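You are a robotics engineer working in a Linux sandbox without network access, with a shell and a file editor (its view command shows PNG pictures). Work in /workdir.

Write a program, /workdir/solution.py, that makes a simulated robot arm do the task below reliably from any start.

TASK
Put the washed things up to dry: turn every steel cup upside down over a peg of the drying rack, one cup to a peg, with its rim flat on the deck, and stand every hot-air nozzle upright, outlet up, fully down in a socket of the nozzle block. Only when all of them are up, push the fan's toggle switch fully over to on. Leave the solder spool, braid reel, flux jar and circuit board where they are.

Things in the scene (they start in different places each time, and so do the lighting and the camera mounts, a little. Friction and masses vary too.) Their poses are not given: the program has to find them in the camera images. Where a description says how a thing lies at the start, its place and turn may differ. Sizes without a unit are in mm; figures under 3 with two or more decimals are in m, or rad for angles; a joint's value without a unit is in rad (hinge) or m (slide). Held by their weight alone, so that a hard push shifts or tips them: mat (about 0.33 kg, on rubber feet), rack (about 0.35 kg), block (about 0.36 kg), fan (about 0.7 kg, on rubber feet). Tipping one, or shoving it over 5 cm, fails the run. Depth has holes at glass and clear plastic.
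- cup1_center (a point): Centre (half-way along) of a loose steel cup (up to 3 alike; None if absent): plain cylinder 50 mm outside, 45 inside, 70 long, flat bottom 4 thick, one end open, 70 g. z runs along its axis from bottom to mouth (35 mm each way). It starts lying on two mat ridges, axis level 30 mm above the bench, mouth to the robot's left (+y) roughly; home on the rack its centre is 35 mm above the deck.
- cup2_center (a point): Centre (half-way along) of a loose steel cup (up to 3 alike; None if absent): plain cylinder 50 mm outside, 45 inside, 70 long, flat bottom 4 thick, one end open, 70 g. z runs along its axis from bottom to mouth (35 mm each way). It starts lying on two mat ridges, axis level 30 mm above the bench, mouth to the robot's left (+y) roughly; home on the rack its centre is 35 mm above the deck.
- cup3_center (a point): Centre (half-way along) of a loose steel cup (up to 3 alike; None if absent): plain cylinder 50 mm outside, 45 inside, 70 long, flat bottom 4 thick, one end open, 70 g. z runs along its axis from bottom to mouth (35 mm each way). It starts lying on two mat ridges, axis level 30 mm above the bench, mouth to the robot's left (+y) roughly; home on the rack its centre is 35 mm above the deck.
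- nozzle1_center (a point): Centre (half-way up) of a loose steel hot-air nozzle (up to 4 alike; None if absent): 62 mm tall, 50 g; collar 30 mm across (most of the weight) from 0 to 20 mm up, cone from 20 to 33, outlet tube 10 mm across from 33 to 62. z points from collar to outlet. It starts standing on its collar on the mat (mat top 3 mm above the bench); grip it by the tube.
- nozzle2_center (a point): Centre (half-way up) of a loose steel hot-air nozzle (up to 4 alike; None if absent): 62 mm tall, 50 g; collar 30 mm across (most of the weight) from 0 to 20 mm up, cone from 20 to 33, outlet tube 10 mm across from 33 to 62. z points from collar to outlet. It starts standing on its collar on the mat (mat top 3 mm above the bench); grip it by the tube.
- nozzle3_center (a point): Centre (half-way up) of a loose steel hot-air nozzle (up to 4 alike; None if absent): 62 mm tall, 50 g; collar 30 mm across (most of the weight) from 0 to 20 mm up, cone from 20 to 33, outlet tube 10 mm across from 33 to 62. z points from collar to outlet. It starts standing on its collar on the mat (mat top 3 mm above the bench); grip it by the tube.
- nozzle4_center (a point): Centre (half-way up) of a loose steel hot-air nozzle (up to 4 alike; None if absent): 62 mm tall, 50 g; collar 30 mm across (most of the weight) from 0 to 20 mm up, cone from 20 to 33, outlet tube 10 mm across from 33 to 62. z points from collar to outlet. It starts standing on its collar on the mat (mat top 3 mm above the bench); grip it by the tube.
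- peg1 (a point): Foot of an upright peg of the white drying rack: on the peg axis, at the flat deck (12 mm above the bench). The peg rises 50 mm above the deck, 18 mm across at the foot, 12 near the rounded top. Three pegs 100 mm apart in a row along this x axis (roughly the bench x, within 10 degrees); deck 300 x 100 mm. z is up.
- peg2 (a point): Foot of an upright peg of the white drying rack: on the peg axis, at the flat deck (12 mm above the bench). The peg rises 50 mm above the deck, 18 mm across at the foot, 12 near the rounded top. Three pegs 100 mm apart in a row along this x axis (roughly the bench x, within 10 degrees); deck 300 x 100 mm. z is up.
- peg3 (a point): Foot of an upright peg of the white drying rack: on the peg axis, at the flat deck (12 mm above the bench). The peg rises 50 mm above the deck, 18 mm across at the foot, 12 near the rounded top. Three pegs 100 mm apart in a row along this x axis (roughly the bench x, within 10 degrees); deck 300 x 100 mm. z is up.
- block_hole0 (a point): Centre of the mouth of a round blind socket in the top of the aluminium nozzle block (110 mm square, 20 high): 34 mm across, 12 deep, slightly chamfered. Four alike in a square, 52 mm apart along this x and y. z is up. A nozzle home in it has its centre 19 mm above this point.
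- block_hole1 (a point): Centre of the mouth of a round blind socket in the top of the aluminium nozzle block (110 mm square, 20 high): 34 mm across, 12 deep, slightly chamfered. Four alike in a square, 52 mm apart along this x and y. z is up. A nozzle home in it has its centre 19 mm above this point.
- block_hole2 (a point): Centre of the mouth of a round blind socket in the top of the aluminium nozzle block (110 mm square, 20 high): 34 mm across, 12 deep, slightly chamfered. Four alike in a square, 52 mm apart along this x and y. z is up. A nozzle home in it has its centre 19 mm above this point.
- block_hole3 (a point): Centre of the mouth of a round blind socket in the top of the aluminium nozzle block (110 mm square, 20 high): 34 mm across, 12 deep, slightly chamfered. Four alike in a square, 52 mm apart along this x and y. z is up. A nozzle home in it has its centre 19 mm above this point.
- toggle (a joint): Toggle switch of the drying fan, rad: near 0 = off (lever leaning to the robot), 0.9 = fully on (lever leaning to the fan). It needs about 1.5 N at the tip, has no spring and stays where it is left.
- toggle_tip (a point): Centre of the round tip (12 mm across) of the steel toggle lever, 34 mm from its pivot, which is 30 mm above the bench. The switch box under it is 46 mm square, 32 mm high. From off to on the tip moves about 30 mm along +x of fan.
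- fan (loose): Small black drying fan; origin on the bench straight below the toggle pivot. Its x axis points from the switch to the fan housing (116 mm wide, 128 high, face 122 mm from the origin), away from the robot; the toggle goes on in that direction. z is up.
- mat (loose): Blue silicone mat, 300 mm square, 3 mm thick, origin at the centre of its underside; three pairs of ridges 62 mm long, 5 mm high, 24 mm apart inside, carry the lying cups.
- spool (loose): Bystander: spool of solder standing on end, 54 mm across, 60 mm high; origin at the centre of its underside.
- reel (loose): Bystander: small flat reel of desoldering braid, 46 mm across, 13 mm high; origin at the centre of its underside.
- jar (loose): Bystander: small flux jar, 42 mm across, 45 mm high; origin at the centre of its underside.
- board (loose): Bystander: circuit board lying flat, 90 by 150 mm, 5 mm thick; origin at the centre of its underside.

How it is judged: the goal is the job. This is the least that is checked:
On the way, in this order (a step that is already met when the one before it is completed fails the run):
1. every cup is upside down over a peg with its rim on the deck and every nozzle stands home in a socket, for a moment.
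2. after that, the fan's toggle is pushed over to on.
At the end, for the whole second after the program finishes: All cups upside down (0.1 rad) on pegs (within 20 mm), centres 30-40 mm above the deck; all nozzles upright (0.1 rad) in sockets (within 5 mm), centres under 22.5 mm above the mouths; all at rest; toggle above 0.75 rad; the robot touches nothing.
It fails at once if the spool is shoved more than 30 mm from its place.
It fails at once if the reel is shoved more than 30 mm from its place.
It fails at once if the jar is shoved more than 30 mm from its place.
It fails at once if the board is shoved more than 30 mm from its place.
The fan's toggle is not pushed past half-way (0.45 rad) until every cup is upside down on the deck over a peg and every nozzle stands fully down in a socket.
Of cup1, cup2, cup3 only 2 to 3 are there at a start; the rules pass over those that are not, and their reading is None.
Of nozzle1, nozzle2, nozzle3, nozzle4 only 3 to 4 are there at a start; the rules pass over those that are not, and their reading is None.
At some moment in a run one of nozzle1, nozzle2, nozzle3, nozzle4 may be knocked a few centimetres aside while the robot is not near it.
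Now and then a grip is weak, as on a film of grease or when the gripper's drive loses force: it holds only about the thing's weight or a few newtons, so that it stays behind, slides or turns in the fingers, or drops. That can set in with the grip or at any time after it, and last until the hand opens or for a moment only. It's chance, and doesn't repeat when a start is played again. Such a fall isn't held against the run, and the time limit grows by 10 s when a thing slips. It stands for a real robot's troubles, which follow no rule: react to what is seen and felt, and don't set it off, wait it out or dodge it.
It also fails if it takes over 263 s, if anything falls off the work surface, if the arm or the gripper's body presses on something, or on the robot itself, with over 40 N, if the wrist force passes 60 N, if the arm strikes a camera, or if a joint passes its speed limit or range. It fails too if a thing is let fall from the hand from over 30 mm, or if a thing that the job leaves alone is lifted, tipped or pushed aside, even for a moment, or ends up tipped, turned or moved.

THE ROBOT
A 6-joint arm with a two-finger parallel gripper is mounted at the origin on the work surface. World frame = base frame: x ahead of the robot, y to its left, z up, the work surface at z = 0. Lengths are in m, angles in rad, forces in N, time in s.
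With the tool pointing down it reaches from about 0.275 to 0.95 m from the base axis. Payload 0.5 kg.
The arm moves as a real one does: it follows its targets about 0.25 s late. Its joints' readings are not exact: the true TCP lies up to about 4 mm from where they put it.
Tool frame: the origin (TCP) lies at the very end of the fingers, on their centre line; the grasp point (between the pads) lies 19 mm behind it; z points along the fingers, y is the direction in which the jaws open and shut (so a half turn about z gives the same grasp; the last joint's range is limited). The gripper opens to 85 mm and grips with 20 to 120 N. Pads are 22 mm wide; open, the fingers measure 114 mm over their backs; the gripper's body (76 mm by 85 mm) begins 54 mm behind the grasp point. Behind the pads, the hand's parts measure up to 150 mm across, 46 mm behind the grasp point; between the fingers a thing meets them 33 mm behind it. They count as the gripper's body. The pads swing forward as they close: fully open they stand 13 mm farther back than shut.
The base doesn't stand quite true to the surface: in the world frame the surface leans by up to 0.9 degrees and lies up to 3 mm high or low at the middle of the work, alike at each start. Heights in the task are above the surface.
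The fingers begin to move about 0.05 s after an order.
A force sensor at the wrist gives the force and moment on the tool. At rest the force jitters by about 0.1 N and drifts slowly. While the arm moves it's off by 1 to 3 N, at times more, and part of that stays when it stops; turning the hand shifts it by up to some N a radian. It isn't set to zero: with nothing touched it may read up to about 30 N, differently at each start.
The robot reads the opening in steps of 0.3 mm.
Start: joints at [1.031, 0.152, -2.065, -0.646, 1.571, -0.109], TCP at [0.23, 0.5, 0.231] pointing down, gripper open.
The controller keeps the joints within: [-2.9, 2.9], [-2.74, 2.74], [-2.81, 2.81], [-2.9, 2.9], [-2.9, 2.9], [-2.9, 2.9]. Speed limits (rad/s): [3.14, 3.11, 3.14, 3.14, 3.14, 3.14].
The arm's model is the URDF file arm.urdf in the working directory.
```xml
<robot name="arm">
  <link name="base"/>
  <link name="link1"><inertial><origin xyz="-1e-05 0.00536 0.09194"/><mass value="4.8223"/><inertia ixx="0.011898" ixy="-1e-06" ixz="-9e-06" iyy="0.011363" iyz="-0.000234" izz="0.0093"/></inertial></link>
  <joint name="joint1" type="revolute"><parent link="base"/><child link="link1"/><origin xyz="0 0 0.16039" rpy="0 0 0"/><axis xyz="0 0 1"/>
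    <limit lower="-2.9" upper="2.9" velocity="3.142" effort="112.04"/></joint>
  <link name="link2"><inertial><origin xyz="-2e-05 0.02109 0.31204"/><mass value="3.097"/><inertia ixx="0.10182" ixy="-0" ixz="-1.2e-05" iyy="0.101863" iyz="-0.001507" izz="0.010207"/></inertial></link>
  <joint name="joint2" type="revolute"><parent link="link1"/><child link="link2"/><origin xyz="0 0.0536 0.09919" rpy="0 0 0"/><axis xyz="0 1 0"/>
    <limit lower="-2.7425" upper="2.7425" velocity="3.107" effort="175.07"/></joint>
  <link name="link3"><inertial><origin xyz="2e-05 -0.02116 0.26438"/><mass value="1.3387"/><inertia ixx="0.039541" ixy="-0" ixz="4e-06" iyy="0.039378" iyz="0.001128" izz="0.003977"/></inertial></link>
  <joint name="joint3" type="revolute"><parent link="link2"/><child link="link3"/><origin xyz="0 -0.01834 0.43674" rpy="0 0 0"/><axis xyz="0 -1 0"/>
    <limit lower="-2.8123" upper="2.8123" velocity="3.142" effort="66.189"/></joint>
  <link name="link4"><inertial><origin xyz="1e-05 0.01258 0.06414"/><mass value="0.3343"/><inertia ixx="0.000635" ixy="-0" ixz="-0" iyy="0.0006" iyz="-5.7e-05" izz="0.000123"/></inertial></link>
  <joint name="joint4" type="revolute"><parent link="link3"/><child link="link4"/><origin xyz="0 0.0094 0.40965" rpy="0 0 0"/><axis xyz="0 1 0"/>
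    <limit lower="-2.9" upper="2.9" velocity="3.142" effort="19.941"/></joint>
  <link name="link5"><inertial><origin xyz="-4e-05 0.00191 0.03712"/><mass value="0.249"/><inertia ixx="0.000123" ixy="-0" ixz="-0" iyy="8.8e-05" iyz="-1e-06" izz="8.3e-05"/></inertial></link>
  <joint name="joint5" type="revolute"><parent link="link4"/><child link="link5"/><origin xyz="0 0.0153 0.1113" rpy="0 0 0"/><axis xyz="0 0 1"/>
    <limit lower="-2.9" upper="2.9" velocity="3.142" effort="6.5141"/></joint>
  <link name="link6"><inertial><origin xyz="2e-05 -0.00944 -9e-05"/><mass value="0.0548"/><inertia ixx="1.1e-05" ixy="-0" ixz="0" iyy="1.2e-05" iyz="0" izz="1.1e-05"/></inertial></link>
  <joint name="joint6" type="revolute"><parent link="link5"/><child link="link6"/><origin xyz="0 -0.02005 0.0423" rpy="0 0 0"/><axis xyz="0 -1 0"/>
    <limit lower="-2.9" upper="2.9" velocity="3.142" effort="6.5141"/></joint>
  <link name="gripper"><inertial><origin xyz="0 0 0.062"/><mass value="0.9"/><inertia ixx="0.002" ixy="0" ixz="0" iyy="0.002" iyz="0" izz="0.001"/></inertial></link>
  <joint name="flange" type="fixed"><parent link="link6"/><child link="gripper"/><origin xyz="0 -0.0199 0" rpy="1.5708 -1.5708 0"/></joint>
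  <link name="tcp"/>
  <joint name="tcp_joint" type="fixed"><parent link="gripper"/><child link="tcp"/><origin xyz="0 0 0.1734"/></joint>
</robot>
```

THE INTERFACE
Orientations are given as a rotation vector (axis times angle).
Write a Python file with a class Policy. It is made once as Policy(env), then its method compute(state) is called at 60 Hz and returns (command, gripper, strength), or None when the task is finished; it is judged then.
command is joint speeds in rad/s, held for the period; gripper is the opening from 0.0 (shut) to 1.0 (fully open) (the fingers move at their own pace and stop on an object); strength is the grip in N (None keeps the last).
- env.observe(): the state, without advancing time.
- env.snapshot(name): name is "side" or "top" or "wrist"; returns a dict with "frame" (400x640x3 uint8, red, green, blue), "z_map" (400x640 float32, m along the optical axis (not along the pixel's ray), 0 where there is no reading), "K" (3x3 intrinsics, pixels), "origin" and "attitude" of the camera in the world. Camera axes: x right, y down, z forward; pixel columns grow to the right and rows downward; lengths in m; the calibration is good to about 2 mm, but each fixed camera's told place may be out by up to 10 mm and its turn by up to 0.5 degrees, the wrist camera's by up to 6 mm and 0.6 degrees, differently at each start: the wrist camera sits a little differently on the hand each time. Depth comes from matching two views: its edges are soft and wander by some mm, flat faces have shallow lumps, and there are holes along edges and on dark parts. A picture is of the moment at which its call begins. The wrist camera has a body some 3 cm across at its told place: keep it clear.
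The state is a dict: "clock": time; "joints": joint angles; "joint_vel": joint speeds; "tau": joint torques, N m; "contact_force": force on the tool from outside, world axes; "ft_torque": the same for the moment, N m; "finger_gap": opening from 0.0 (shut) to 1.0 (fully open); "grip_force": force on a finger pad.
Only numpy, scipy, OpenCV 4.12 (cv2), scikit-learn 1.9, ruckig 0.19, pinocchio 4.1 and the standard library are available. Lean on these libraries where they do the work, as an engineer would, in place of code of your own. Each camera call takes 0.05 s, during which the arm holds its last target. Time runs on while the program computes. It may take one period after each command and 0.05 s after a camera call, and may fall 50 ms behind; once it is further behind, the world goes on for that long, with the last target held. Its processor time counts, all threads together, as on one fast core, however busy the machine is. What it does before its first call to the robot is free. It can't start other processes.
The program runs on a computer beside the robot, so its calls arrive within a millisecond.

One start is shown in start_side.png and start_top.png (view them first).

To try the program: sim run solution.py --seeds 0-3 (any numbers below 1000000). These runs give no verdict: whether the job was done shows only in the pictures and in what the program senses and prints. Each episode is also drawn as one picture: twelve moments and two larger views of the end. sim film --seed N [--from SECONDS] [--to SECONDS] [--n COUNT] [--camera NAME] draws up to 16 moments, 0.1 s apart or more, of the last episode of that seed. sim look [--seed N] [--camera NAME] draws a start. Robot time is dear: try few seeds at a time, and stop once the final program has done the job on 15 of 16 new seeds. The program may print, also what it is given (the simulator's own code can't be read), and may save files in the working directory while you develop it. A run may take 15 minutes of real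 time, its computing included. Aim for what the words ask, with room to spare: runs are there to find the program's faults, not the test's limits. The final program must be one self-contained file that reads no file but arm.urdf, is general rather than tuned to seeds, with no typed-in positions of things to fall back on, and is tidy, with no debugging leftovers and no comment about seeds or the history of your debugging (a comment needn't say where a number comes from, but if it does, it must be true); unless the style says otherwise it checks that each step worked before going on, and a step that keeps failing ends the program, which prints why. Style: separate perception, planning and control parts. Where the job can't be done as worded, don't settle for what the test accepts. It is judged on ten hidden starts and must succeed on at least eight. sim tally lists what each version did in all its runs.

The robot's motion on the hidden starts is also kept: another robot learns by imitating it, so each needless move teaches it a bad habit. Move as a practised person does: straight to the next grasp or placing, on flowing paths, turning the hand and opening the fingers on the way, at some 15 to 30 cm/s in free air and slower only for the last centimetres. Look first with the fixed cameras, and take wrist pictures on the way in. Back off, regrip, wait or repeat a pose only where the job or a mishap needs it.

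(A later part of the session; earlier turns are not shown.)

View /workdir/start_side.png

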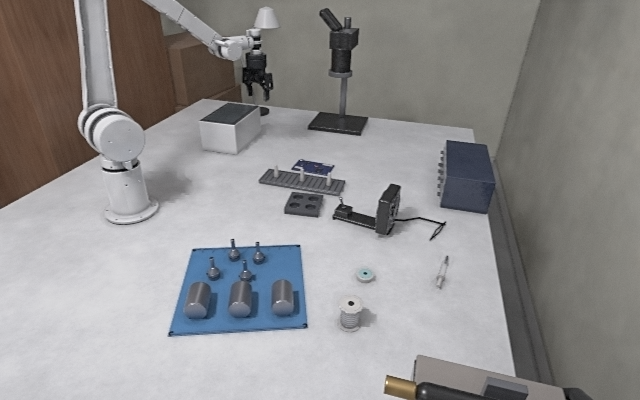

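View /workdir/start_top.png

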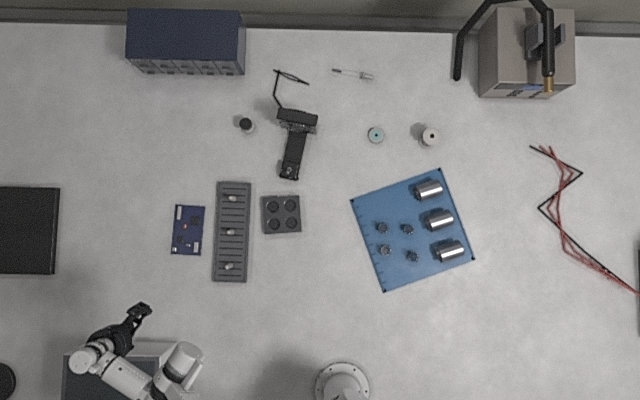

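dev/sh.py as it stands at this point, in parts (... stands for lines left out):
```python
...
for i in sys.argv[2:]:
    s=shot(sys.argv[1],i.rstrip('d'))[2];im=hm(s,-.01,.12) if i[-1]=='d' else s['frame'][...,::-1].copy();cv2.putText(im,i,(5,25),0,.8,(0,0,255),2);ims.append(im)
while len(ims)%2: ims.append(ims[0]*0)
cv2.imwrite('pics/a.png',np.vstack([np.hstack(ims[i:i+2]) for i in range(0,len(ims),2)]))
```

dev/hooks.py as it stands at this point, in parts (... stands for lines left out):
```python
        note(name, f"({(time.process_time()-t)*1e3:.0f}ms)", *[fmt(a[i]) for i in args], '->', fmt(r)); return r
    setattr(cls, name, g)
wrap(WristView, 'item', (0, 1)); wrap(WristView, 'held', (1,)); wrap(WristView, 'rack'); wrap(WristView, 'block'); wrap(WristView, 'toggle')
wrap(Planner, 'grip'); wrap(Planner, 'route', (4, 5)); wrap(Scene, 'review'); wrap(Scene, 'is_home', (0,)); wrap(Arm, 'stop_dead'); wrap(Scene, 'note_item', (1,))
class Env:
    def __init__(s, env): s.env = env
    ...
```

```bash
cd /workdir; mkdir -p data/st; cat > dev/grab.py <<'E'
import pickle
class Policy:
    def __init__(s, env): s.env=env
    def compute(s, st):
        d={n:s.env.snapshot(n) for n in ('top','wrist')};d['st']=st;o=d['top']['origin']
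        pickle.dump(d,open('/workdir/data/st/%d_%d.pkl'%(round(o[0]*1e4),round(o[1]*1e4)),'wb'))
E
sim run dev/grab.py --seeds 14-53 | tail -1; cp data/g*.pkl data/st/
python - <<'E'
exec(open('dev/ed.py').read())
# ---- perception: which end of a cup is open; wider search for a held thing
between(S,'    @staticmethod\n    def unknown_item','    def toggle(self','''    def unknown_item(self, kind, points, place):
        """A thing among points that may lie any way. Yields between fits, to spread the work."""
        lumps = lumps_of(points)
        if not lumps:
            return None
        lump = max(lumps, key=lambda lump: len(lump) / (0.02 + norm(lump.mean(axis=0)[:2] - place[:2])))
        lump = thinned(lump, 3000)
        middle = (lump.min(axis=0) + lump.max(axis=0)) / 2
        top = np.percentile(lump[:, 2], 98)
        long, across = np.linalg.eigh(np.cov(lump[:, :2].T))[1].T[::-1]
        axes = [np.r_[way, 0.0] for way in (long, -long, across, -across)] + [EZ, -EZ]
        fits = []
        for axis in axes:
            guess = axis_pose([*middle[:2], top - kind.reach_below(-axis)], axis)
            pose, _ = fit_shape(lump, kind.distance, guess, guess.rotation.T[:2], count=400)
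            off = kind.wall_distance(local(pose, lump))
            fits.append((np.minimum(off, 0.004).mean(), np.mean(off < 0.002), pose))
            yield
        _, share, pose = min(fits, key=lambda fit: fit[0])
        if share < 0.6:
            return None
        return self._by_its_mouth(pose) if kind is CUP else pose

    def _by_its_mouth(self, pose):
        """A cup's pose the right way round: the end that faces the camera is either open or shut."""
        toward = axis_of(pose) * np.sign(axis_of(pose) @ (self.eye - pose.translation))
        points = local(axis_pose(pose.translation, toward), self.around(pose.translation, 0.045))
        off_axis, depth = norm(points[:, :2]), CUP.half_length - points[:, 2]
        shut = np.sum((off_axis < 0.019) & (np.abs(depth) < 0.003))
        hollow = np.sum((off_axis < 0.0232) & (depth > 0.005) & (depth < 0.069))
        return axis_pose(pose.translation, -toward if shut > 0.3 * hollow + 20 else toward)

    def held(self, kind, expected, swings=(0.0,)):
        """Pose in the tool frame of the thing between the pads, or None if it is not found.

        swings: angles by which it may have turned in the fingers.
        """
        points = self.around((self.tcp * expected).translation, 0.06, 60000)
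        lowest = (self.tcp * expected).translation[2] - kind.reach_below(axis_of(self.tcp * expected))
        points = local(self.tcp, points[points[:, 2] > lowest + 0.004])
        points = thinned(points[np.abs(points[:, 1]) < kind.radius + 0.002], 4000)
        pivot, best, most = placed(expected, kind.grip_at * EZ), None, 150
        for swing in swings:
            turn = pin.exp3(swing * EY)
            pose = pin.SE3(turn, pivot - turn @ pivot) * expected
            for band in (0.012, 0.004):
                near = points[kind.distance(local(pose, points)) < band]
                pose, share = fit_shape(near, kind.distance, pose, [EY])
            if angle_between(axis_of(pose), axis_of(expected)) < 0.035:
                pose, share = fit_shape(near, kind.distance, pin.SE3(expected.rotation, pose.translation))
            if share > 0.7 and share * len(near) > most:
                best, most = pose, share * len(near)
        return best

''')
sub(S,'''    def __init__(self, cloud, keep, tcp):
        self.cloud, self.keep, self.tcp = cloud, keep, tcp''','''    def __init__(self, cloud, keep, tcp, eye):
        self.cloud, self.keep, self.tcp, self.eye = cloud, keep, tcp, eye''')
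sub(S,'keep, tcp)\n\n    def sees','keep, tcp, (tcp * self.mount).translation)\n\n    def sees')
sub(S,'    failures: int = 0\n','    blocked: bool = False     # no grip on it was clear when last tried\n    failures: int = 0\n')
sub(S,'    open_gap: float\n','    open_gap: float\n    tight_gap: float      # opening where there is little room\n')
sub(S,'open_gap=0.075, strength','open_gap=0.075, tight_gap=0.062, strength');sub(S,'open_gap=0.032, strength','open_gap=0.032, tight_gap=0.020, strength')
sub(S,'''        item.home, item.fix = berth, Fix.KNOWN
''','''        for other in self.items:
            other.blocked = False
        item.home, item.fix = berth, Fix.KNOWN
''')
# ---- planning
sub(S,'MARGINS = (0.004, 0.008, 0.012, 0.016)','MARGINS = (0.0, 0.004, 0.008, 0.012, 0.016)')
sub(S,'self.maps[2][Grid','self.maps[3][Grid')
sub(S,'''from whatever stands above the floor."""''','''from whatever stands above the floor; None if none."""''')
sub(S,'        room = 0.0\n','        room = None\n')
sub(S,'heights = np.maximum(scene.top.ground, Grid.heights(np.vstack(skins + [np.zeros((1, 3))])))\n','heights = scene.heights(other for other in scene.items if other is not without)\n')
sub(S,'        skins = [placed(item.pose, item.kind.skin) for item in scene.items if item is not without]\n','')
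between(S,'        others = [placed(other.pose','        on_map = points','''        heights = self.heights(other for other in self.items if other is not item and other.fix is Fix.KNOWN)
''')
sub(S,'''    def unexplained(self''','''    def heights(self, items):
        """The height map with these items on it."""
        skins = [placed(item.pose, item.kind.skin) for item in items]
        heights = Grid.heights(np.vstack([np.zeros((1, 3)), *skins]))
        return np.maximum(self.top.ground, cv2.morphologyEx(heights, cv2.MORPH_CLOSE, disc(2)))

    def unexplained(self''')
sub(S,'''    hold: pin.SE3       # the thing in the tool frame
''','''    hold: pin.SE3       # the thing in the tool frame
    gap: float


@dataclass
class Placing:
    cost: float
    joints: np.ndarray
    target: pin.SE3     # of the thing, in the world
    berth: Berth        # None where it is only laid down to be gripped anew
    gap: float
''')
sub(S,'item.fix, item.kind is not CUP, norm','item.blocked, item.fix, item.kind is not CUP,\n            norm')
between(S,'    def _rate(self','    @staticmethod\n    def placing_pose','''    def _rate(self, tool, q_from, gaps, floor, obstacles):
        """Cost of bringing the hand to a pose, its joints there, and the best of the given openings."""
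        crowding = []
        for gap in gaps:
            margin = obstacles.margin(placed(tool, hand_points(gap)), floor)
            if margin is not None:
                crowding.append((2e6 * (Obstacles.MARGINS[-1] - margin) ** 3 + 0.5 * (gap != gaps[0]), gap))
                if crowding[-1][0] <= 0.5:
                    break
        q = self.kinematics.joints(tool) if crowding else None
        if q is None:
            return np.inf, None, None
        return self._effort(q_from, q) + min(crowding)[0], q, min(crowding)[1]

    @staticmethod
    def grip_pose(kind, pose, attitude, raised=0.0):
        """Where the tool is to grip a thing, with its finger ends clear of the floor."""
        axis = axis_of(pose)
        point = pose.translation + axis * kind.grip_at * (-1 if stands_on_its_head(pose) else 1)
        height = point[2] - pose.translation[2] + kind.reach_below(axis)
        room = (height - 0.004 - PAD_HALF_WIDTH * abs(attitude[2, 0])) / -attitude[2, 2]
        depth = min(kind.grip_depth - raised, room + pad_setback(kind.grip_width))
        return pin.SE3(attitude, point + depth * attitude[:, 2])

    def _ways_to_grip(self, kind, pose):
        """(oddness, attitude, how much shallower than usual) of the grips worth trying.

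        A lying thing is taken with the hand leaning half-way, so that it leans as much
        the other way once the thing is upright.
        """
        axis = axis_of(pose)
        lean = angle_between(axis, -EZ)
        if lean < 0.1:
            # With the camera facing away from the base, the hand hides nothing that lies ahead.
            outward = np.arctan2(pose.translation[1], pose.translation[0]) / 2
            return [(min(2.0 * (heading - outward) ** 2, 1.5), tool_attitude(heading), 0.0)
                    for heading in self.HEADINGS]
        if stands_on_its_head(pose):
            upright = turn_onto(EZ, axis)
            return [(0.0, upright @ tool_attitude(heading, np.pi / 4, flip), 0.0)
                    for heading in self.HEADINGS[::2] for flip in (False, True)]
        return [(3 * abs(extra) + 100 * raised,
                 tool_attitude(np.arctan2(axis[1], axis[0]), lean / 2 + extra, flip), raised)
                for extra in (0.0, -0.14, 0.14, -0.28, 0.28, -0.42) for flip in (False, True)
                for raised in ((0.0, 0.006) if kind is CUP else (0.0,))]

    def grip(self, item, q_now):
        """The roomiest grip that needs little turning, on the way to the thing and on to its berth."""
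        kind, pose = item.kind, self.scene.world(item)
        obstacles = Obstacles(self.scene, without=item)
        floor = pose.translation[2] - kind.reach_below(axis_of(pose))
        options = []
        for oddness, attitude, raised in self._ways_to_grip(kind, pose):
            tool = self.grip_pose(kind, pose, attitude, raised)
            cost, q, gap = self._rate(tool, q_now, (kind.open_gap, kind.tight_gap), floor, obstacles)
            if q is not None:
                options.append((cost + oddness, Grip(tool, q, tool.inverse() * pose, gap, raised)))
        least_turn = min(angle_between(axis_of(pose), -EZ), np.pi / 2)
        best_cost, best = np.inf, None
        for cost, grip in sorted(options, key=lambda option: option[0]):
            if cost + least_turn + 0.25 > best_cost:
                break
            placing = self.placing(item, grip.hold, grip.joints, obstacles)
            if placing is not None and cost + placing.cost < best_cost:
                best_cost, best = cost + placing.cost, grip
        return best

''')
sub(S,'''    gap: float


@dataclass
class Placing''','''    gap: float
    raised: float       # how much shallower than usual


@dataclass
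class Placing''')
between(S,'    def placing(self, item','    def route(self','''    def _places(self, item, hold):
        """(berth, target pose, attitudes of the tool) of the places where a held thing can go, best first.

        A cup held by its mouth end cannot be turned over in one go: it is first laid on free ridges.
        """
        axis, scene = axis_of(hold), self.scene
        tilt, flip = np.arctan2(abs(axis[0]), axis[2]), axis[0] < 0
        if tilt < 1.9:
            attitudes = [tool_attitude(heading, tilt, not flip) for heading in self.HEADINGS]
            return [(berth, axis_pose(scene.centre(berth), -EZ), attitudes) for berth in self.berths_for(item)]
        others = [other.pose.translation for other in scene.items if other is not item]
        places = []
        for other, start in scene.starts.items():
            if other.kind is CUP and norm(np.array(others) - start.translation).min() > 0.055:
                for mouth in (axis_of(start), -axis_of(start)):
                    attitude = tool_attitude(np.arctan2(-mouth[1], -mouth[0]), tilt - np.pi / 2, not flip)
                    places.append((None, axis_pose(scene.to_world(start).translation, mouth), [attitude]))
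        return places

    def placing(self, item, hold, q_from, obstacles):
        """The best way to put a held thing down, or None."""
        kind, now, best = item.kind, self.kinematics.pose(q_from).rotation, None
        for rank, (berth, target, attitudes) in enumerate(self._places(item, hold)):
            floor = target.translation[2] - kind.reach_below(axis_of(target))
            for turn, attitude in sorted(((norm(pin.log3(now.T @ attitude)), attitude) for attitude in attitudes),
                                         key=lambda way: way[0]):
                if best is not None and turn + rank >= best.cost:
                    break
                tool = self.placing_pose(hold, attitude, target)
                cost, q, gap = self._rate(tool, q_from, (kind.open_gap, kind.tight_gap), floor, obstacles)
                if q is not None and (best is None or cost + rank < best.cost):
                    best = Placing(cost + rank, q, target, berth, gap)
        return best

''')
sub(S,'cost, q = self._rate(tool, q_now, MAX_GAP, 0.0, obstacles)','cost, q, _ = self._rate(tool, q_now, (MAX_GAP,), 0.0, obstacles)')
# ---- control
between(S,'class Job:','class Policy:','''class Slip(Exception):
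    """The grip on the carried thing has just gone weak."""


class Job:
    """The steps of the task. Each is a generator that yields once per control period."""
    TRIES = 7
    COLLISION, TOUCH, WEAK_GRIP = 16.0, 4.5, 6.0

    def __init__(self, env, arm):
        self.env, self.arm = env, arm
        self.carrying = None      # the item in the hand
        self.hold = None          # its pose in the tool frame
        self.held_gap = 0.0
        self.firm = False         # the grip on it is being watched for going weak
        self.unchecked = None     # the item just let go in its berth
        self.searched = None      # the lost item that has been looked for under the hand

    def run(self):
        self._survey()
        troubled, failed_pushes = False, 0
        while True:
            item = self.planner.next_item(self.arm.tcp) if self.scene.loose() else None
            try:
                if troubled:
                    yield from self._recover()
                    troubled = False
                elif item is None:
                    yield from self._switch_on()
                    return
                else:
                    yield from self._put_up(item)
            except Mishap as mishap:
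                self._report(mishap)
                troubled = True
                if item is None:
                    failed_pushes += 1
                else:
                    item.failures += 1
                if failed_pushes >= 3 or item and item.failures >= self.TRIES:
                    raise GiveUp(f"a step keeps failing: {mishap}") from None

    def _report(self, trouble):
        print(f"{self.arm.clock:.1f} s: {trouble}")

    # ---- waiting and looking ----

    def _survey(self):
        arm = self.arm
        top, shot = self.env.snapshot("top"), self.env.snapshot("wrist")
        self.camera = WristCamera(shot, arm.tcp)
        view = self.camera.view(shot, arm.tcp, arm.gap)
        self.scene = Scene(TopCamera(top), view.bench_height())
        self.planner = Planner(arm.kinematics, self.scene)
        self._measure(self.scene.rack, view)

    def _until(self, done, guarded=True):
        """Go on until done(), watching for a collision and for trouble with what is carried."""
        arm, deadline = self.arm, self.arm.clock + 15.0
        while not done():
            if self.carrying and arm.gap < self.held_gap - 0.002:
                item, self.carrying = self.carrying, None
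                item.pose, item.fix = self.scene.to_map(arm.tcp * self.hold), Fix.LOST
                arm.opening = item.kind.open_gap
                arm.stop()
                raise Mishap(f"the {item.kind.name} slipped from the hand")
            if self.carrying and self.firm and arm.squeeze < self.WEAK_GRIP:
                self.firm = False
                raise Slip
            if guarded and arm.struck(self.COLLISION):
                arm.stop_dead()
                yield from self._move_straight(0.015 * EZ)
                raise Mishap("the hand ran into something")
            if arm.clock > deadline:
                raise Mishap("a move did not end")
            yield

    def _wait(self, seconds):
        end = self.arm.clock + seconds
        yield from self._until(lambda: self.arm.clock >= end, guarded=False)

    def _halt(self):
        self.arm.stop()
        yield from self._until(self.arm.rested, guarded=False)

    def _look(self):
        """A wrist picture. The targets run ahead before and after, to even out the pause it makes."""
        self.arm.ahead += 1.5 * DT
        yield from self._wait(2.5 * DT)
        shot = self.env.snapshot("wrist")
        self.arm.ahead += 1.5 * DT
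        return self.camera.view(shot, camera_pose(shot) * self.camera.told_mount.inverse(), self.arm.gap)

    def _sees(self, points):
        return self.camera.sees(points, self.arm.tcp, self.arm.gap)

    def _review(self, lost=None):
        hand = placed(self.arm.tcp, hand_points(MAX_GAP))
        return self.scene.review(self.env.snapshot("top"), hand, lost)

    def _measure(self, fixture, view, target=None):
        """Measure the rack or the block. target: the berth over which a thing hangs."""
        scene = self.scene
        berths = [item.home for item in scene.items] + [target]
        covered = [scene.centre(berth) for berth in berths if berth and berth.fixture is fixture]
        find = view.rack if fixture is scene.rack else view.block
        scene.note_fixture(fixture, find(scene.world(fixture), covered))

    def _look_in_passing(self):
        """Measure the rack and the block, if they come into view and have not been measured."""
        arm, scene = self.arm, self.scene
        peg = PEGS[0] + [[-0.02, -0.02, 0.0], [0.02, 0.02, 0.0], [0.0, 0.0, PEG_HEIGHT]]
        for fixture, marks in ((scene.rack, peg), (scene.block, SOCKETS)):
            if fixture.measured is None:
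                marks = placed(scene.world(fixture), marks)
                yield from self._until(lambda: self._sees(marks) or arm.to_go() < 0.25)
                if self._sees(marks):
                    self._measure(fixture, (yield from self._look()))

    # ---- moves ----

    def _set_out(self, q_goal, gap, drop, end_speed, gate=0.0, creep=0.0, towards=None, run_in=()):
        """Start on a route that first rises clear of whatever the hand is down among."""
        arm = self.arm
        obstacles = Obstacles(self.scene, without=self.carrying)
        body = hand_points(gap)
        if self.carrying:
            body = np.vstack([body, placed(self.hold, self.carrying.kind.skin[::3])])
        here = placed(arm.kinematics.pose(arm.target), np.vstack([body, hand_points(round(arm.gap, 3))]))
        headroom = obstacles.headroom(here)
        rise = np.clip(-headroom, 0.020 if self.carrying and headroom < 0.015 else 0.0, 0.06)
        if towards is not None:
            obstacles = Obstacles(self.scene, without=towards)
        route = self.planner.route(arm.target, q_goal, body, obstacles, rise, drop, run_in)
        arm.follow(route.paced(end_speed, creep), gate)

    def _move_straight(self, step, speed=0.1):
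        """A short move; one that leads down ends on touching anything."""
        arm = self.arm
        q = arm.kinematics.joints_near(shifted(arm.kinematics.pose(arm.target), step), arm.target, 10)
        arm.follow(Route(arm.kinematics, arm.target, q).paced(speed, creep=0.03))
        yield from self._until(lambda: arm.rested(0.15) or step[2] < 0 and arm.jolt()[2] > self.TOUCH,
                               guarded=False)
        if not arm.rested(0.15):
            arm.stop_dead()

    def _depart(self, gap):
        """While the hand leaves a thing it has put up, check on it; then set the fingers."""
        arm, scene, item = self.arm, self.scene, self.unchecked
        if item is not None:
            yield from self._until(lambda: arm.risen() > 0.022 or arm.rested(0.3))
            view = yield from self._look()
            self.unchecked = None
            self._measure(item.home.fixture, view)
            pose = view.item(item.kind, axis_pose(scene.centre(item.home), -EZ), 0.012)
            if pose is None or not scene.is_home(pose, item.home):
                item.home, item.fix = None, Fix.SIGHTED
                raise Mishap(f"the {item.kind.name} is not fully home")
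            yield from self._until(lambda: arm.risen() > 0.04 or arm.off_line() < 0.1 or arm.rested())
        arm.opening = gap

    # ---- picking ----

    def _put_up(self, item):
        if item.fix is Fix.LOST:
            yield from self._search(item)
        if item.fix is Fix.SIGHTED:
            yield from self._inspect(item)
        if item.home is None:
            yield from self._pick(item)
            yield from self._carry(item)

    def _pick(self, item):
        arm, kind = self.arm, item.kind
        grip = self.planner.grip(item, arm.target)
        item.blocked = grip is None
        if item.blocked:
            raise Mishap(f"no grip on the {kind.name} is clear")
        gate = kind.gate if grip.gap == kind.open_gap and not item.failures else 0.035
        self._set_out(grip.joints, grip.gap, drop=0.035, end_speed=0.045, gate=gate, towards=item)
        yield from self._depart(grip.gap)
        yield from self._look_in_passing()
        pose = yield from self._home_in(item, grip)
        yield from self._until(lambda: arm.to_go() < 0.003 or arm.rested(0.3))
        arm.opening, arm.strength, closing = 0.0, kind.strength, arm.clock
        yield from self._until(lambda: arm.squeeze > 0.6 * kind.strength or arm.clock > closing + 0.5,
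                               guarded=False)
        if abs(arm.gap - kind.grip_width) > 0.004:
            item.fix, arm.opening = Fix.SIGHTED, grip.gap
            raise Mishap(f"the fingers missed the {kind.name}")
        self.carrying, self.hold, self.firm = item, arm.tcp.inverse() * pose, False
        self.held_gap = min(arm.gap, kind.grip_width - 0.001)

    def _home_in(self, item, grip):
        """Correct the grip from wrist pictures taken on the way in; returns the thing's pose."""
        arm, scene, kind = self.arm, self.scene, item.kind
        pose, attitude, seen = scene.world(item), grip.tool.rotation, False
        arm.aim(self.planner.grip_pose(kind, pose, attitude, grip.raised))
        for within in (0.15, 0.06):
            marks = placed(pose, np.outer([-0.02, 0.02], EZ)) + 0.015 * EZ
            yield from self._until(lambda: arm.to_go() < within and self._sees(marks) or arm.rested(0.2))
            close = arm.to_go() < 0.075
            found = (yield from self._look()).item(kind, pose, 0.012 if seen else 0.06)
            if found is None:
                continue
            attitude = turn_onto(axis_of(pose), axis_of(found)) @ attitude
            tool = self.planner.grip_pose(kind, found, attitude, grip.raised)
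            if norm(found.translation - pose.translation) > MOVED:
                scene.note_item(item, found)
                floor = found.translation[2] - kind.reach_below(axis_of(found))
                if not Obstacles(scene, without=item).margin(placed(tool, hand_points(grip.gap)), floor):
                    raise Mishap(f"the {kind.name} has moved")
            pose, seen = found, True
            arm.aim(tool)
            yield from self._until(lambda: arm.corrected(0.008))
            arm.go_on()
            if close:
                break
        if not seen:
            item.fix = Fix.LOST
            raise Mishap(f"the {kind.name} is not where it was")
        scene.note_item(item, pose)
        return pose

    # ---- carrying and placing ----

    def _carry(self, item):
        arm, kind = self.arm, item.kind
        yield from self._until(arm.rested, guarded=False)
        placing = self._set_out_with(item)
        yield from self._check_lift(item)
        for _ in range(self.TRIES):
            try:
                if (yield from self._bring(kind, placing)):
                    yield from self._let_go(item, placing)
                    return
            except Slip:
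                self._report(f"the grip on the {kind.name} has gone weak")
                yield from self._halt()
                self._check_hold((yield from self._look()), wide=True)
            placing = self._set_out_with(item)
        raise Mishap(f"the {kind.name} cannot be put in its place")

    def _set_out_with(self, item):
        """Start carrying a thing to its place; a weakly held one is lowered slowly."""
        arm, kind = self.arm, item.kind
        placing = self.planner.placing(item, self.hold, arm.target, Obstacles(self.scene, item))
        if placing is None:
            raise Mishap(f"there is no clear way to put the {kind.name} down")
        self._set_out(placing.joints, kind.grip_width, drop=kind.entry, end_speed=0.03, gate=kind.creep + 0.012,
                      creep=kind.creep if arm.squeeze > self.WEAK_GRIP else 0.045)
        return placing

    def _check_hold(self, view, wide=False):
        """Measure the thing in the hand; returns how far its lower end has moved there."""
        kind = self.carrying.kind
        hold = view.held(kind, self.hold, (0.0, -0.4, 0.4, -0.8, 0.8) if wide else (0.0,))
        if hold is None and wide:
            raise Mishap(f"the {kind.name} cannot be made out in the hand")
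        if hold is None:
            return np.inf
        end = kind.half_length * EZ
        moved, self.hold = norm(placed(hold, end) - placed(self.hold, end)), hold
        return moved

    def _check_lift(self, item):
        """Feel and see whether the thing comes up with the hand; if not, leave it where it lay."""
        arm, kind = self.arm, item.kind

        def weak():
            return arm.squeeze < 0.4 * kind.strength

        yield from self._until(lambda: arm.risen() > 0.004 or weak(), guarded=False)
        if not weak() and self._check_hold((yield from self._look())) < 0.006 and not weak():
            return
        self.carrying, gripped_at = None, arm.start.translation
        arm.stop_dead()
        if arm.risen() > 0.004:
            yield from self._wait(0.3)
            pose = self.scene.world(item)
            found = (yield from self._look()).item(kind, pose, 0.012)
            stayed = found is not None and norm(found.translation - pose.translation) < 0.004
            if arm.gap > self.held_gap - 0.002 and not stayed:
                yield from self._move_straight(gripped_at - arm.kinematics.pose(arm.target).translation, 0.04)
        arm.opening = self.planner.opening_for(item, arm.tcp)
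        yield from self._wait(0.4)
        raise Mishap(f"the grip on the {kind.name} does not hold")

    def _bring(self, kind, placing):
        """Bring the held thing down in its place, by sight and then by feel. False if it is not there."""
        arm = self.arm
        self.firm = arm.squeeze > self.WEAK_GRIP
        yield from self._until(lambda: arm.to_go() < kind.entry + 0.055 or arm.rested(0.2))
        view = yield from self._look()
        if self._check_hold(view) > 0.008:
            self._report(f"the {kind.name} has shifted in the hand")
            yield from self._halt()
            self._check_hold((yield from self._look()), wide=True)
            return False
        target = placing.target
        if placing.berth:
            self._measure(placing.berth.fixture, view, placing.berth if kind is CUP else None)
            target = axis_pose(self.scene.centre(placing.berth), -EZ)
        arm.aim(shifted(self.planner.placing_pose(self.hold, arm.goal.rotation, target), -0.0015 * EZ))
        arm.go_on(kind.creep + 0.002)
        yield from self._until(lambda: arm.rested(0.5) or arm.to_go() < kind.creep + 0.03 and
                               arm.off_line() < kind.play / 4 + 0.2 * (arm.to_go() - kind.creep))
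        arm.go_on()
        yield from self._until(lambda: arm.rested(0.3) or arm.jolt()[2] > self.TOUCH)
        if not arm.rested(0.3):
            arm.stop_dead()
        if arm.to_go() < 0.006:
            return True
        self._report(f"the {kind.name} stopped short of its place")
        yield from self._move_straight(0.014 * EZ)
        return False

    def _let_go(self, item, placing):
        arm = self.arm
        self.carrying, arm.opening = None, placing.gap
        if placing.berth:
            self.scene.settle(item, placing.berth)
            self.unchecked = item
        else:
            self.scene.note_item(item, placing.target)
        yield
        self._review()
        yield from self._until(lambda: arm.gap > item.kind.grip_width + 0.008 and arm.rested(), guarded=False)

    # ---- the fan ----

    def _switch_on(self):
        arm, scene, planner = self.arm, self.scene, self.planner
        fan = scene.world(scene.fan)
        end, run_in = planner.push(fan)
        q = arm.kinematics.joints(end)
        if q is None:
            raise GiveUp("the toggle is out of reach")
        self._set_out(q, NOZZLE.open_gap, drop=0.02, end_speed=0.04, gate=0.055, creep=0.035, run_in=run_in)
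        yield from self._depart(0.0)
        lid = placed(fan, np.array([[x, y, SWITCH_HEIGHT] for x in (-0.03, 0.03) for y in (-0.03, 0.03)]))
        for within in (0.15, 0.07):
            yield from self._until(lambda: arm.to_go() < within and self._sees(lid) or arm.rested(0.2))
            toggle = (yield from self._look()).toggle(fan)
            if toggle is not None:
                break
        else:
            raise Mishap("the toggle is not in sight")
        fan = toggle[0]
        scene.note_fixture(scene.fan, fan)
        arm.aim(planner.push(fan)[0])
        arm.go_on()
        yield from self._until(lambda: arm.rested(0.25))
        yield from self._move_straight(fan.rotation @ [-0.018, 0.0, 0.045], 0.15)
        toggle = (yield from self._look()).toggle(fan)
        if toggle is not None:
            scene.note_fixture(scene.fan, toggle[0])
        if toggle is None or toggle[1] < TOGGLE_ON - 0.11:
            raise Mishap("the toggle is not fully over")

    # ---- after a mishap ----

    def _recover(self):
        """Stop, and put down whatever is still in the hand."""
        arm, item = self.arm, self.carrying
        self.carrying = None
        yield from self._halt()
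        if item is not None:
            item.pose, item.fix = self.scene.to_map(arm.kinematics.pose(arm.target) * self.hold), Fix.LOST
            skin = placed(item.pose, item.kind.skin)
            fall = np.min(skin[:, 2] - self.scene.top.floor[Grid.cells(skin)])
            if fall > 0.003:
                yield from self._move_straight(-fall * EZ, 0.03)
            arm.opening = item.kind.open_gap
            yield from self._wait(0.3)

    def _search(self, item):
        """Find a lost thing with the top camera.

        The arm may hide it, so it is next looked for under the hand, and only then is the arm moved aside.
        """
        arm, place = self.arm, self.scene.world(item).translation
        yield from self._wait(0.5)
        if self._review(lost=item):
            return
        if self.searched is not item:
            self.searched, item.fix = item, Fix.SIGHTED
            floor = self.scene.top.floor[Grid.cells(item.pose.translation)]
            item.pose = axis_pose([*item.pose.translation[:2], floor + item.kind.half_length], -EZ)
            return
        for turn in (0.7, -0.7):
            self._set_out(self.planner.lookout(arm.target, place, turn), MAX_GAP, 0.0, 0.2)
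            yield from self._depart(item.kind.open_gap)
            yield from self._until(lambda: arm.rested(0.2))
            if self._review(lost=item):
                return
        raise Mishap(f"the {item.kind.name} is nowhere to be seen")

    def _inspect(self, item):
        """Find out from close by how a thing lies. A lying cup must be seen from beyond one end."""
        arm, scene = self.arm, self.scene
        for _ in range(2):
            self._set_out(self.planner.viewpoint(item, arm.target), MAX_GAP, 0.0, 0.2)
            yield from self._depart(MAX_GAP)
            yield from self._until(lambda: arm.rested(0.1))
            view = yield from self._look()
            place = scene.world(item).translation
            points = scene.unexplained(view.around(place, 0.10, 40000), item)
            pose = yield from view.unknown_item(item.kind, points, place)
            if pose is None:
                item.fix = Fix.LOST
                raise Mishap(f"the wrist camera cannot make out the {item.kind.name}")
            scene.note_item(item, pose)
            if item.kind is NOZZLE or view.sees_an_end(pose):
                break
        self.searched = None
        for berth in scene.free_berths(item.kind):
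            if scene.is_home(pose, berth):
                scene.settle(item, berth)


''')
sub(S,'''    def _by_its_mouth(self''','''    def sees_an_end(self, cup):
        """Whether one end of a cup faces the camera well enough to tell if it is open."""
        eye = local(cup, self.eye)
        return abs(eye[2]) - CUP.half_length > 0.3 * norm(eye[:2])

    def _by_its_mouth(self''')
between(S,'    def brake(self):','    def stop_dead','''    def stop(self):
        """Brake along the route; close to its end there is no room for that."""
        if self.route is None or self.rested():
            return
        if self.to_go() < 0.09:
            self.stop_dead()
        else:
            self._go_to(min(self.motion.current_position[0] + 0.15 * self.motion.current_velocity[0],
                            self.motion.target_position[0]))

''')
sub(S,'''        return norm(self.jolt()) > limit and''','''        if self.route is None or self.clock < self.start_time + 0.4:
            return False
        return norm(self.jolt()) > limit and''')
sub(S,'arm.opening = self.planner.opening_for(item, arm.tcp)','arm.opening = kind.tight_gap')
sub(S,'''        yield from self._depart(MAX_GAP)''','''        yield from self._depart(item.kind.open_gap)''')
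E
sed -i "s/wrap(Arm, 'stop_dead'); /wrap(Arm, 'stop_dead'); wrap(WristView, '_by_its_mouth'); /; s/return f\"q {r.joints.round(2)} hold/return f\"q {r.joints.round(2)} gap {r.gap} hold/" dev/hooks.py
cat > dev/t3.py <<'E'
exec(open('solution.py').read())
import pickle,glob,time,sys
np.set_printoptions(precision=3,suppress=True,linewidth=190)
K=Kinematics();ims=[];tm=0
for f in sorted(glob.glob('data/st/*.pkl')):
    d=pickle.load(open(f,'rb'));q=d['st']['joints'];top=TopCamera(d['top']);sc=Scene(top,0.);pl=Planner(K,sc)
    w=WristCamera(d['wrist'],K.pose(q))
    fo,iv=top.survey(d['top'],placed(K.pose(q),hand_points(.085)))
    out=[f[8:-4],str(((w.mount.translation-w.told_mount.translation)*1e3).round()),'extra',str(len(fo)-len(sc.items)),'fan',str(round(np.degrees(np.arctan2(*top.fan.rotation[1::-1,0]))))]
    im=d['top']['frame'][...,::-1].copy();C=camera_pose(d['top']);Km=d['top']['K']
    def dr(P,c):
        P=P+np.outer(P[:,:2]@top.plane[:2]+top.plane[2],EZ);r=local(C,P)
        for u in r[:,:2]/r[:,2:]*Km[0,0]+Km[:2,2]: cv2.circle(im,(int(u[0]+.5),int(u[1]+.5)),1,c,-1)
    dr(placed(top.rack,PEGS),(0,0,255));dr(placed(top.block,SOCKETS),(0,0,255));dr(placed(top.fan,np.array([toggle_tip(0),[.122,0,.128]])),(0,0,255))
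    for i in top.items: dr(placed(i.pose,np.array([[0,0,0],[0,0,.02]])),(0,255,0))
    ims.append(im[100:300,210:520])
    while sc.loose():
        it=pl.next_item(K.pose(q));t=time.time();g=pl.grip(it,q);tm=max(tm,time.time()-t);ob=Obstacles(sc,it)
        if g is None: out.append('NOGRIP');break
        r=pl.route(q,g.joints,hand_points(g.gap),ob,.03,.035).paced(.05)
        p=pl.placing(it,g.hold,g.joints,ob)
        r2=pl.route(g.joints,p.joints,np.vstack([hand_points(it.kind.grip_width),placed(g.hold,it.kind.skin[::3])]),ob,.02,it.kind.entry).paced(.03,it.kind.creep)
        m=ob.margin(placed(g.tool,hand_points(g.gap)),.003);a=axis_of(g.hold)
        out.append(f"{it.kind.name[0]}{np.degrees(np.arctan2(a[0],a[2])):.0f}/{g.gap*1e3:.0f}/m{m*1e3:.0f}"+('R' if g.raised else '')+(f'^{r2.points[:,2].max():.2f}' if r2.points[:,2].max()>.145 else ''))
        sc.settle(it,p.berth);q=p.joints
    e,ri=pl.push(top.fan);qq=K.joints(e);ob=Obstacles(sc);r=pl.route(q,qq,hand_points(.032),ob,.025,.02,ri)
    out.append(f"T^{r.points[:,2].max():.2f} d{norm(placed(top.block,SOCKETS)[:,:2]-ri[0][:2]).min()*1e3:.0f}")
    print(*out)
print(tm)
cv2.imwrite('pics/a.png',np.vstack([np.hstack(ims[i:i+6]) for i in range(0,48,6)]))
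E
python dev/t3.py
```

View /workdir/pics/a.png

```text
40 run
4749_649 [-3. -1.  5.] extra 0 fan -11 c45/75/m12 c45/75/m12 c45/75/m16 n0/32/m16 n0/32/m16 n0/32/m16 n0/32/m16 T^0.10 d97
4799_594 [ 3. -1. -2.] extra 0 fan -32 c-45/75/m12 c-45/75/m12 c-45/75/m16 n0/32/m16 n0/32/m16 n0/32/m16 T^0.10 d99
4847_584 [3. 3. 2.] extra 0 fan -37 c45/75/m12 c53/75/m12 c45/75/m16 n0/32/m16 n0/32/m16 n0/32/m16 n0/32/m16 T^0.10 d113
4854_810 [4. 2. 1.] extra 0 fan -24 c45/75/m12 c61/75/m12 c45/75/m16 n0/32/m16 n0/32/m16 n0/32/m16 T^0.10 d106
4862_505 [3. 0. 4.] extra 0 fan -8 c61/75/m16 c45/75/m16 n0/32/m16 n0/32/m16 n0/32/m16 n0/32/m16 T^0.10 d111
4879_767 [-1.  5.  4.] extra 0 fan -27 c45/75/m12 c45/75/m16 n0/32/m16 n0/32/m16 n0/32/m16 T^0.10 d143
4882_863 [ 3. -2.  2.] extra 0 fan -32 c45/75/m12 c45/75/m12 c45/75/m16 n0/32/m16 n0/32/m16 n0/32/m16 T^0.10 d112
4887_688 [ 3. -0. -2.] extra 0 fan -24 c45/75/m12 c45/75/m16 n0/32/m16 n0/32/m16 n0/32/m16 T^0.10 d175
4890_528 [ 4. -1. -2.] extra 0 fan -35 c45/75/m12 c45/75/m16 n0/32/m16 n0/32/m16 n0/32/m16 T^0.10 d124
4894_894 [1. 2. 1.] extra 0 fan -37 c61/75/m12 c45/75/m16 c45/75/m16 n0/32/m16 n0/32/m16 n0/32/m16 T^0.10 d214
4899_843 [ 2.  1. -3.] extra 0 fan -43 c45/75/m12 c45/75/m12 c45/75/m16 n0/32/m16 n0/32/m16 n0/32/m16 T^0.10 d134
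4909_913 [-0. -4. -1.] extra 0 fan -13 c45/75/m12 c45/75/m12 n0/32/m16 n0/32/m16 n0/32/m16 T^0.10 d156
4915_503 [-3. -3.  2.] extra 0 fan -11 c45/75/m12 c45/75/m16 n0/32/m16 n0/32/m16 n0/32/m16 n0/32/m16 T^0.10 d85
4918_847 [-3. -5.  1.] extra 0 fan -24 c45/75/m16 c45/75/m12 c45/75/m16 n0/32/m16 n0/32/m16 n0/32/m16 n0/32/m16 T^0.10 d135
4925_757 [ 1.  3. -4.] extra 0 fan -8 c53/75/m16 c45/75/m16 n0/32/m16 n0/32/m16 n0/32/m16 n0/32/m16 T^0.10 d128
4942_789 [-2. -3.  0.] extra 0 fan -11 c45/75/m12 c45/75/m16R c45/75/m16 n0/32/m16 n0/32/m16 n0/32/m16 T^0.10 d43
4981_729 [-3.  0.  1.] extra 0 fan -32 c45/75/m16 c53/75/m12 c45/75/m16 n0/32/m16 n0/32/m16 n0/32/m16 T^0.10 d125
4983_958 [-4.  4. -1.] extra 0 fan -29 c69/75/m12 c45/75/m16 n0/32/m16 n0/32/m16 n0/32/m16 T^0.10 d63
4987_652 [-5.  3. -1.] extra 0 fan -11 c45/62/m12 c45/75/m12 c45/75/m16 n0/32/m16 n0/32/m16 n0/32/m16 n0/32/m16 T^0.10 d56
5000_556 [ 3. -2.  5.] extra 0 fan 0 c45/75/m16 c45/75/m16 n0/32/m16 n0/32/m16 n0/32/m16 n0/32/m16 T^0.10 d140
5005_740 [ 2. -1.  5.] extra 0 fan 5 c45/75/m12 c69/75/m12R n0/32/m16 n0/32/m16 n0/32/m16 n0/32/m16 T^0.09 d54
5041_726 [-1. -0.  4.] extra 0 fan -59 c45/75/m16 c45/75/m16 n0/32/m16 n0/32/m16 n0/32/m16 n0/32/m16 T^0.10 d84
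5049_610 [ 4. -2. -3.] extra 0 fan -16 c45/75/m12 c45/75/m16 n0/32/m16 n0/32/m16 n0/32/m16 n0/32/m16 T^0.10 d81
5053_509 [-0. -3.  1.] extra 0 fan -37 c53/75/m12 c45/75/m12 c45/75/m16 n0/32/m16 n0/32/m16 n0/32/m16 T^0.10 d213
5066_669 [-1.  0. -2.] extra 0 fan -43 c-45/75/m16 c-45/75/m16 n0/32/m16 n0/32/m16 n0/32/m16 n0/32/m16 T^0.10 d125
5077_847 [-0. -3. -2.] extra 0 fan -5 c45/75/m12 c45/75/m12 c45/75/m16 n0/32/m16 n0/32/m16 n0/32/m16 n0/32/m16 T^0.10 d150
5079_690 [-2.  2. -2.] extra 0 fan -21 c45/75/m12 c53/75/m12 c45/75/m16 n0/32/m16 n0/32/m16 n0/32/m16 n0/32/m16 T^0.10 d122
5083_694 [1. 3. 4.] extra 0 fan 8 c-45/75/m12 c-45/75/m16 c-45/75/m16 n0/32/m16 n0/32/m16 n0/32/m16 n0/32/m16 T^0.10 d111
5088_764 [ 3. -2.  2.] extra 0 fan -21 c53/62/m12 c45/75/m16 c-45/75/m16 n0/32/m16 n0/32/m16 n0/32/m16 T^0.09 d63
5089_686 [-5. -1. -0.] extra 0 fan -24 c45/75/m12 c45/75/m12 c45/75/m16 n0/32/m16 n0/32/m16 n0/32/m16 T^0.10 d122
5099_898 [-2. -1.  2.] extra 0 fan -5 c45/62/m12 c61/75/m16 c45/75/m16 n0/32/m16 n0/32/m16 n0/32/m16 n0/32/m16 T^0.10 d125
5108_899 [-0. -1.  3.] extra 0 fan -35 c45/75/m12 c45/75/m16 n0/32/m16 n0/32/m16 n0/32/m16 n0/32/m16 T^0.10 d110
5112_860 [4. 0. 2.] extra 0 fan 8 c45/75/m12 c45/75/m16 n0/32/m16 n0/32/m16 n0/32/m16 n0/32/m16 T^0.10 d135
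5118_598 [-4. -1.  2.] extra 0 fan -16 c45/75/m12 c45/75/m16 n0/32/m16 n0/32/m16 n0/32/m16 T^0.10 d126
5121_882 [-1.  1. -4.] extra 0 fan -5 c45/75/m16 c61/75/m16 n0/32/m16 n0/32/m16 n0/32/m16 n0/32/m16 T^0.10 d103
5134_664 [-2.  1. -4.] extra 0 fan -8 c45/75/m16 c45/75/m16 n0/32/m16 n0/32/m16 n0/32/m16 n0/32/m16 T^0.09 d63
5138_679 [2. 2. 1.] extra 0 fan -8 c45/75/m12 c45/75/m16 n0/32/m16 n0/32/m16 n0/32/m16 T^0.10 d178
5139_866 [-3.  0.  4.] extra 0 fan 5 c45/75/m12R c45/75/m16 n0/32/m16 n0/32/m16 n0/32/m16 n0/32/m16 T^0.10 d80
5158_564 [ 4. -1.  3.] extra 0 fan 8 c45/75/m12 c45/75/m16 n0/32/m16 n0/32/m16 n0/32/m16 T^0.10 d119
5215_777 [ 4. -0. -4.] extra 0 fan -29 c45/75/m16 c45/62/m12 c45/75/m16 n0/32/m16 n0/32/m16 n0/32/m16 T^0.10 d123
g0_1121 [ 5. -2. -1.] extra 0 fan -8 c53/75/m12 c45/75/m16 n0/32/m16 n0/32/m16 n0/32/m16 T^0.10 d115
g1_1123 [-0. -1.  3.] extra 0 fan -21 c61/75/m12 c45/75/m16 n0/32/m16 n0/32/m16 n0/32/m16 T^0.10 d102
g2_1120 [3. 4. 1.] extra 0 fan -29 c53/75/m12 c45/75/m12 c69/75/m16 n0/32/m16 n0/32/m16 n0/32/m16 T^0.10 d143
g3_1118 [ 3. -3.  2.] extra 0 fan -37 c45/75/m16 c45/75/m12 n0/32/m16 n0/32/m16 n0/32/m16 n0/32/m16 T^0.10 d113
g4_1651 [-1. -1. -4.] extra 0 fan -19 c45/75/m12 c45/75/m16 n0/32/m16 n0/32/m16 n0/32/m16 T^0.10 d50
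g5_1654 [-4. -2. -2.] extra 0 fan -21 c45/75/m12 c45/75/m16 n0/32/m16 n0/32/m16 n0/32/m16 n0/32/m16 T^0.10 d56
g6_1657 [ 0. -2.  5.] extra 0 fan -11 c45/75/m16 c45/75/m16 n0/32/m16 n0/32/m16 n0/32/m16 n0/32/m16 T^0.10 d178
g7_1660 [0. 1. 2.] extra 0 fan -24 c45/75/m12 c45/75/m16 n0/32/m16 n0/32/m16 n0/32/m16 n0/32/m16 T^0.10 d81
0.06505012512207031
```

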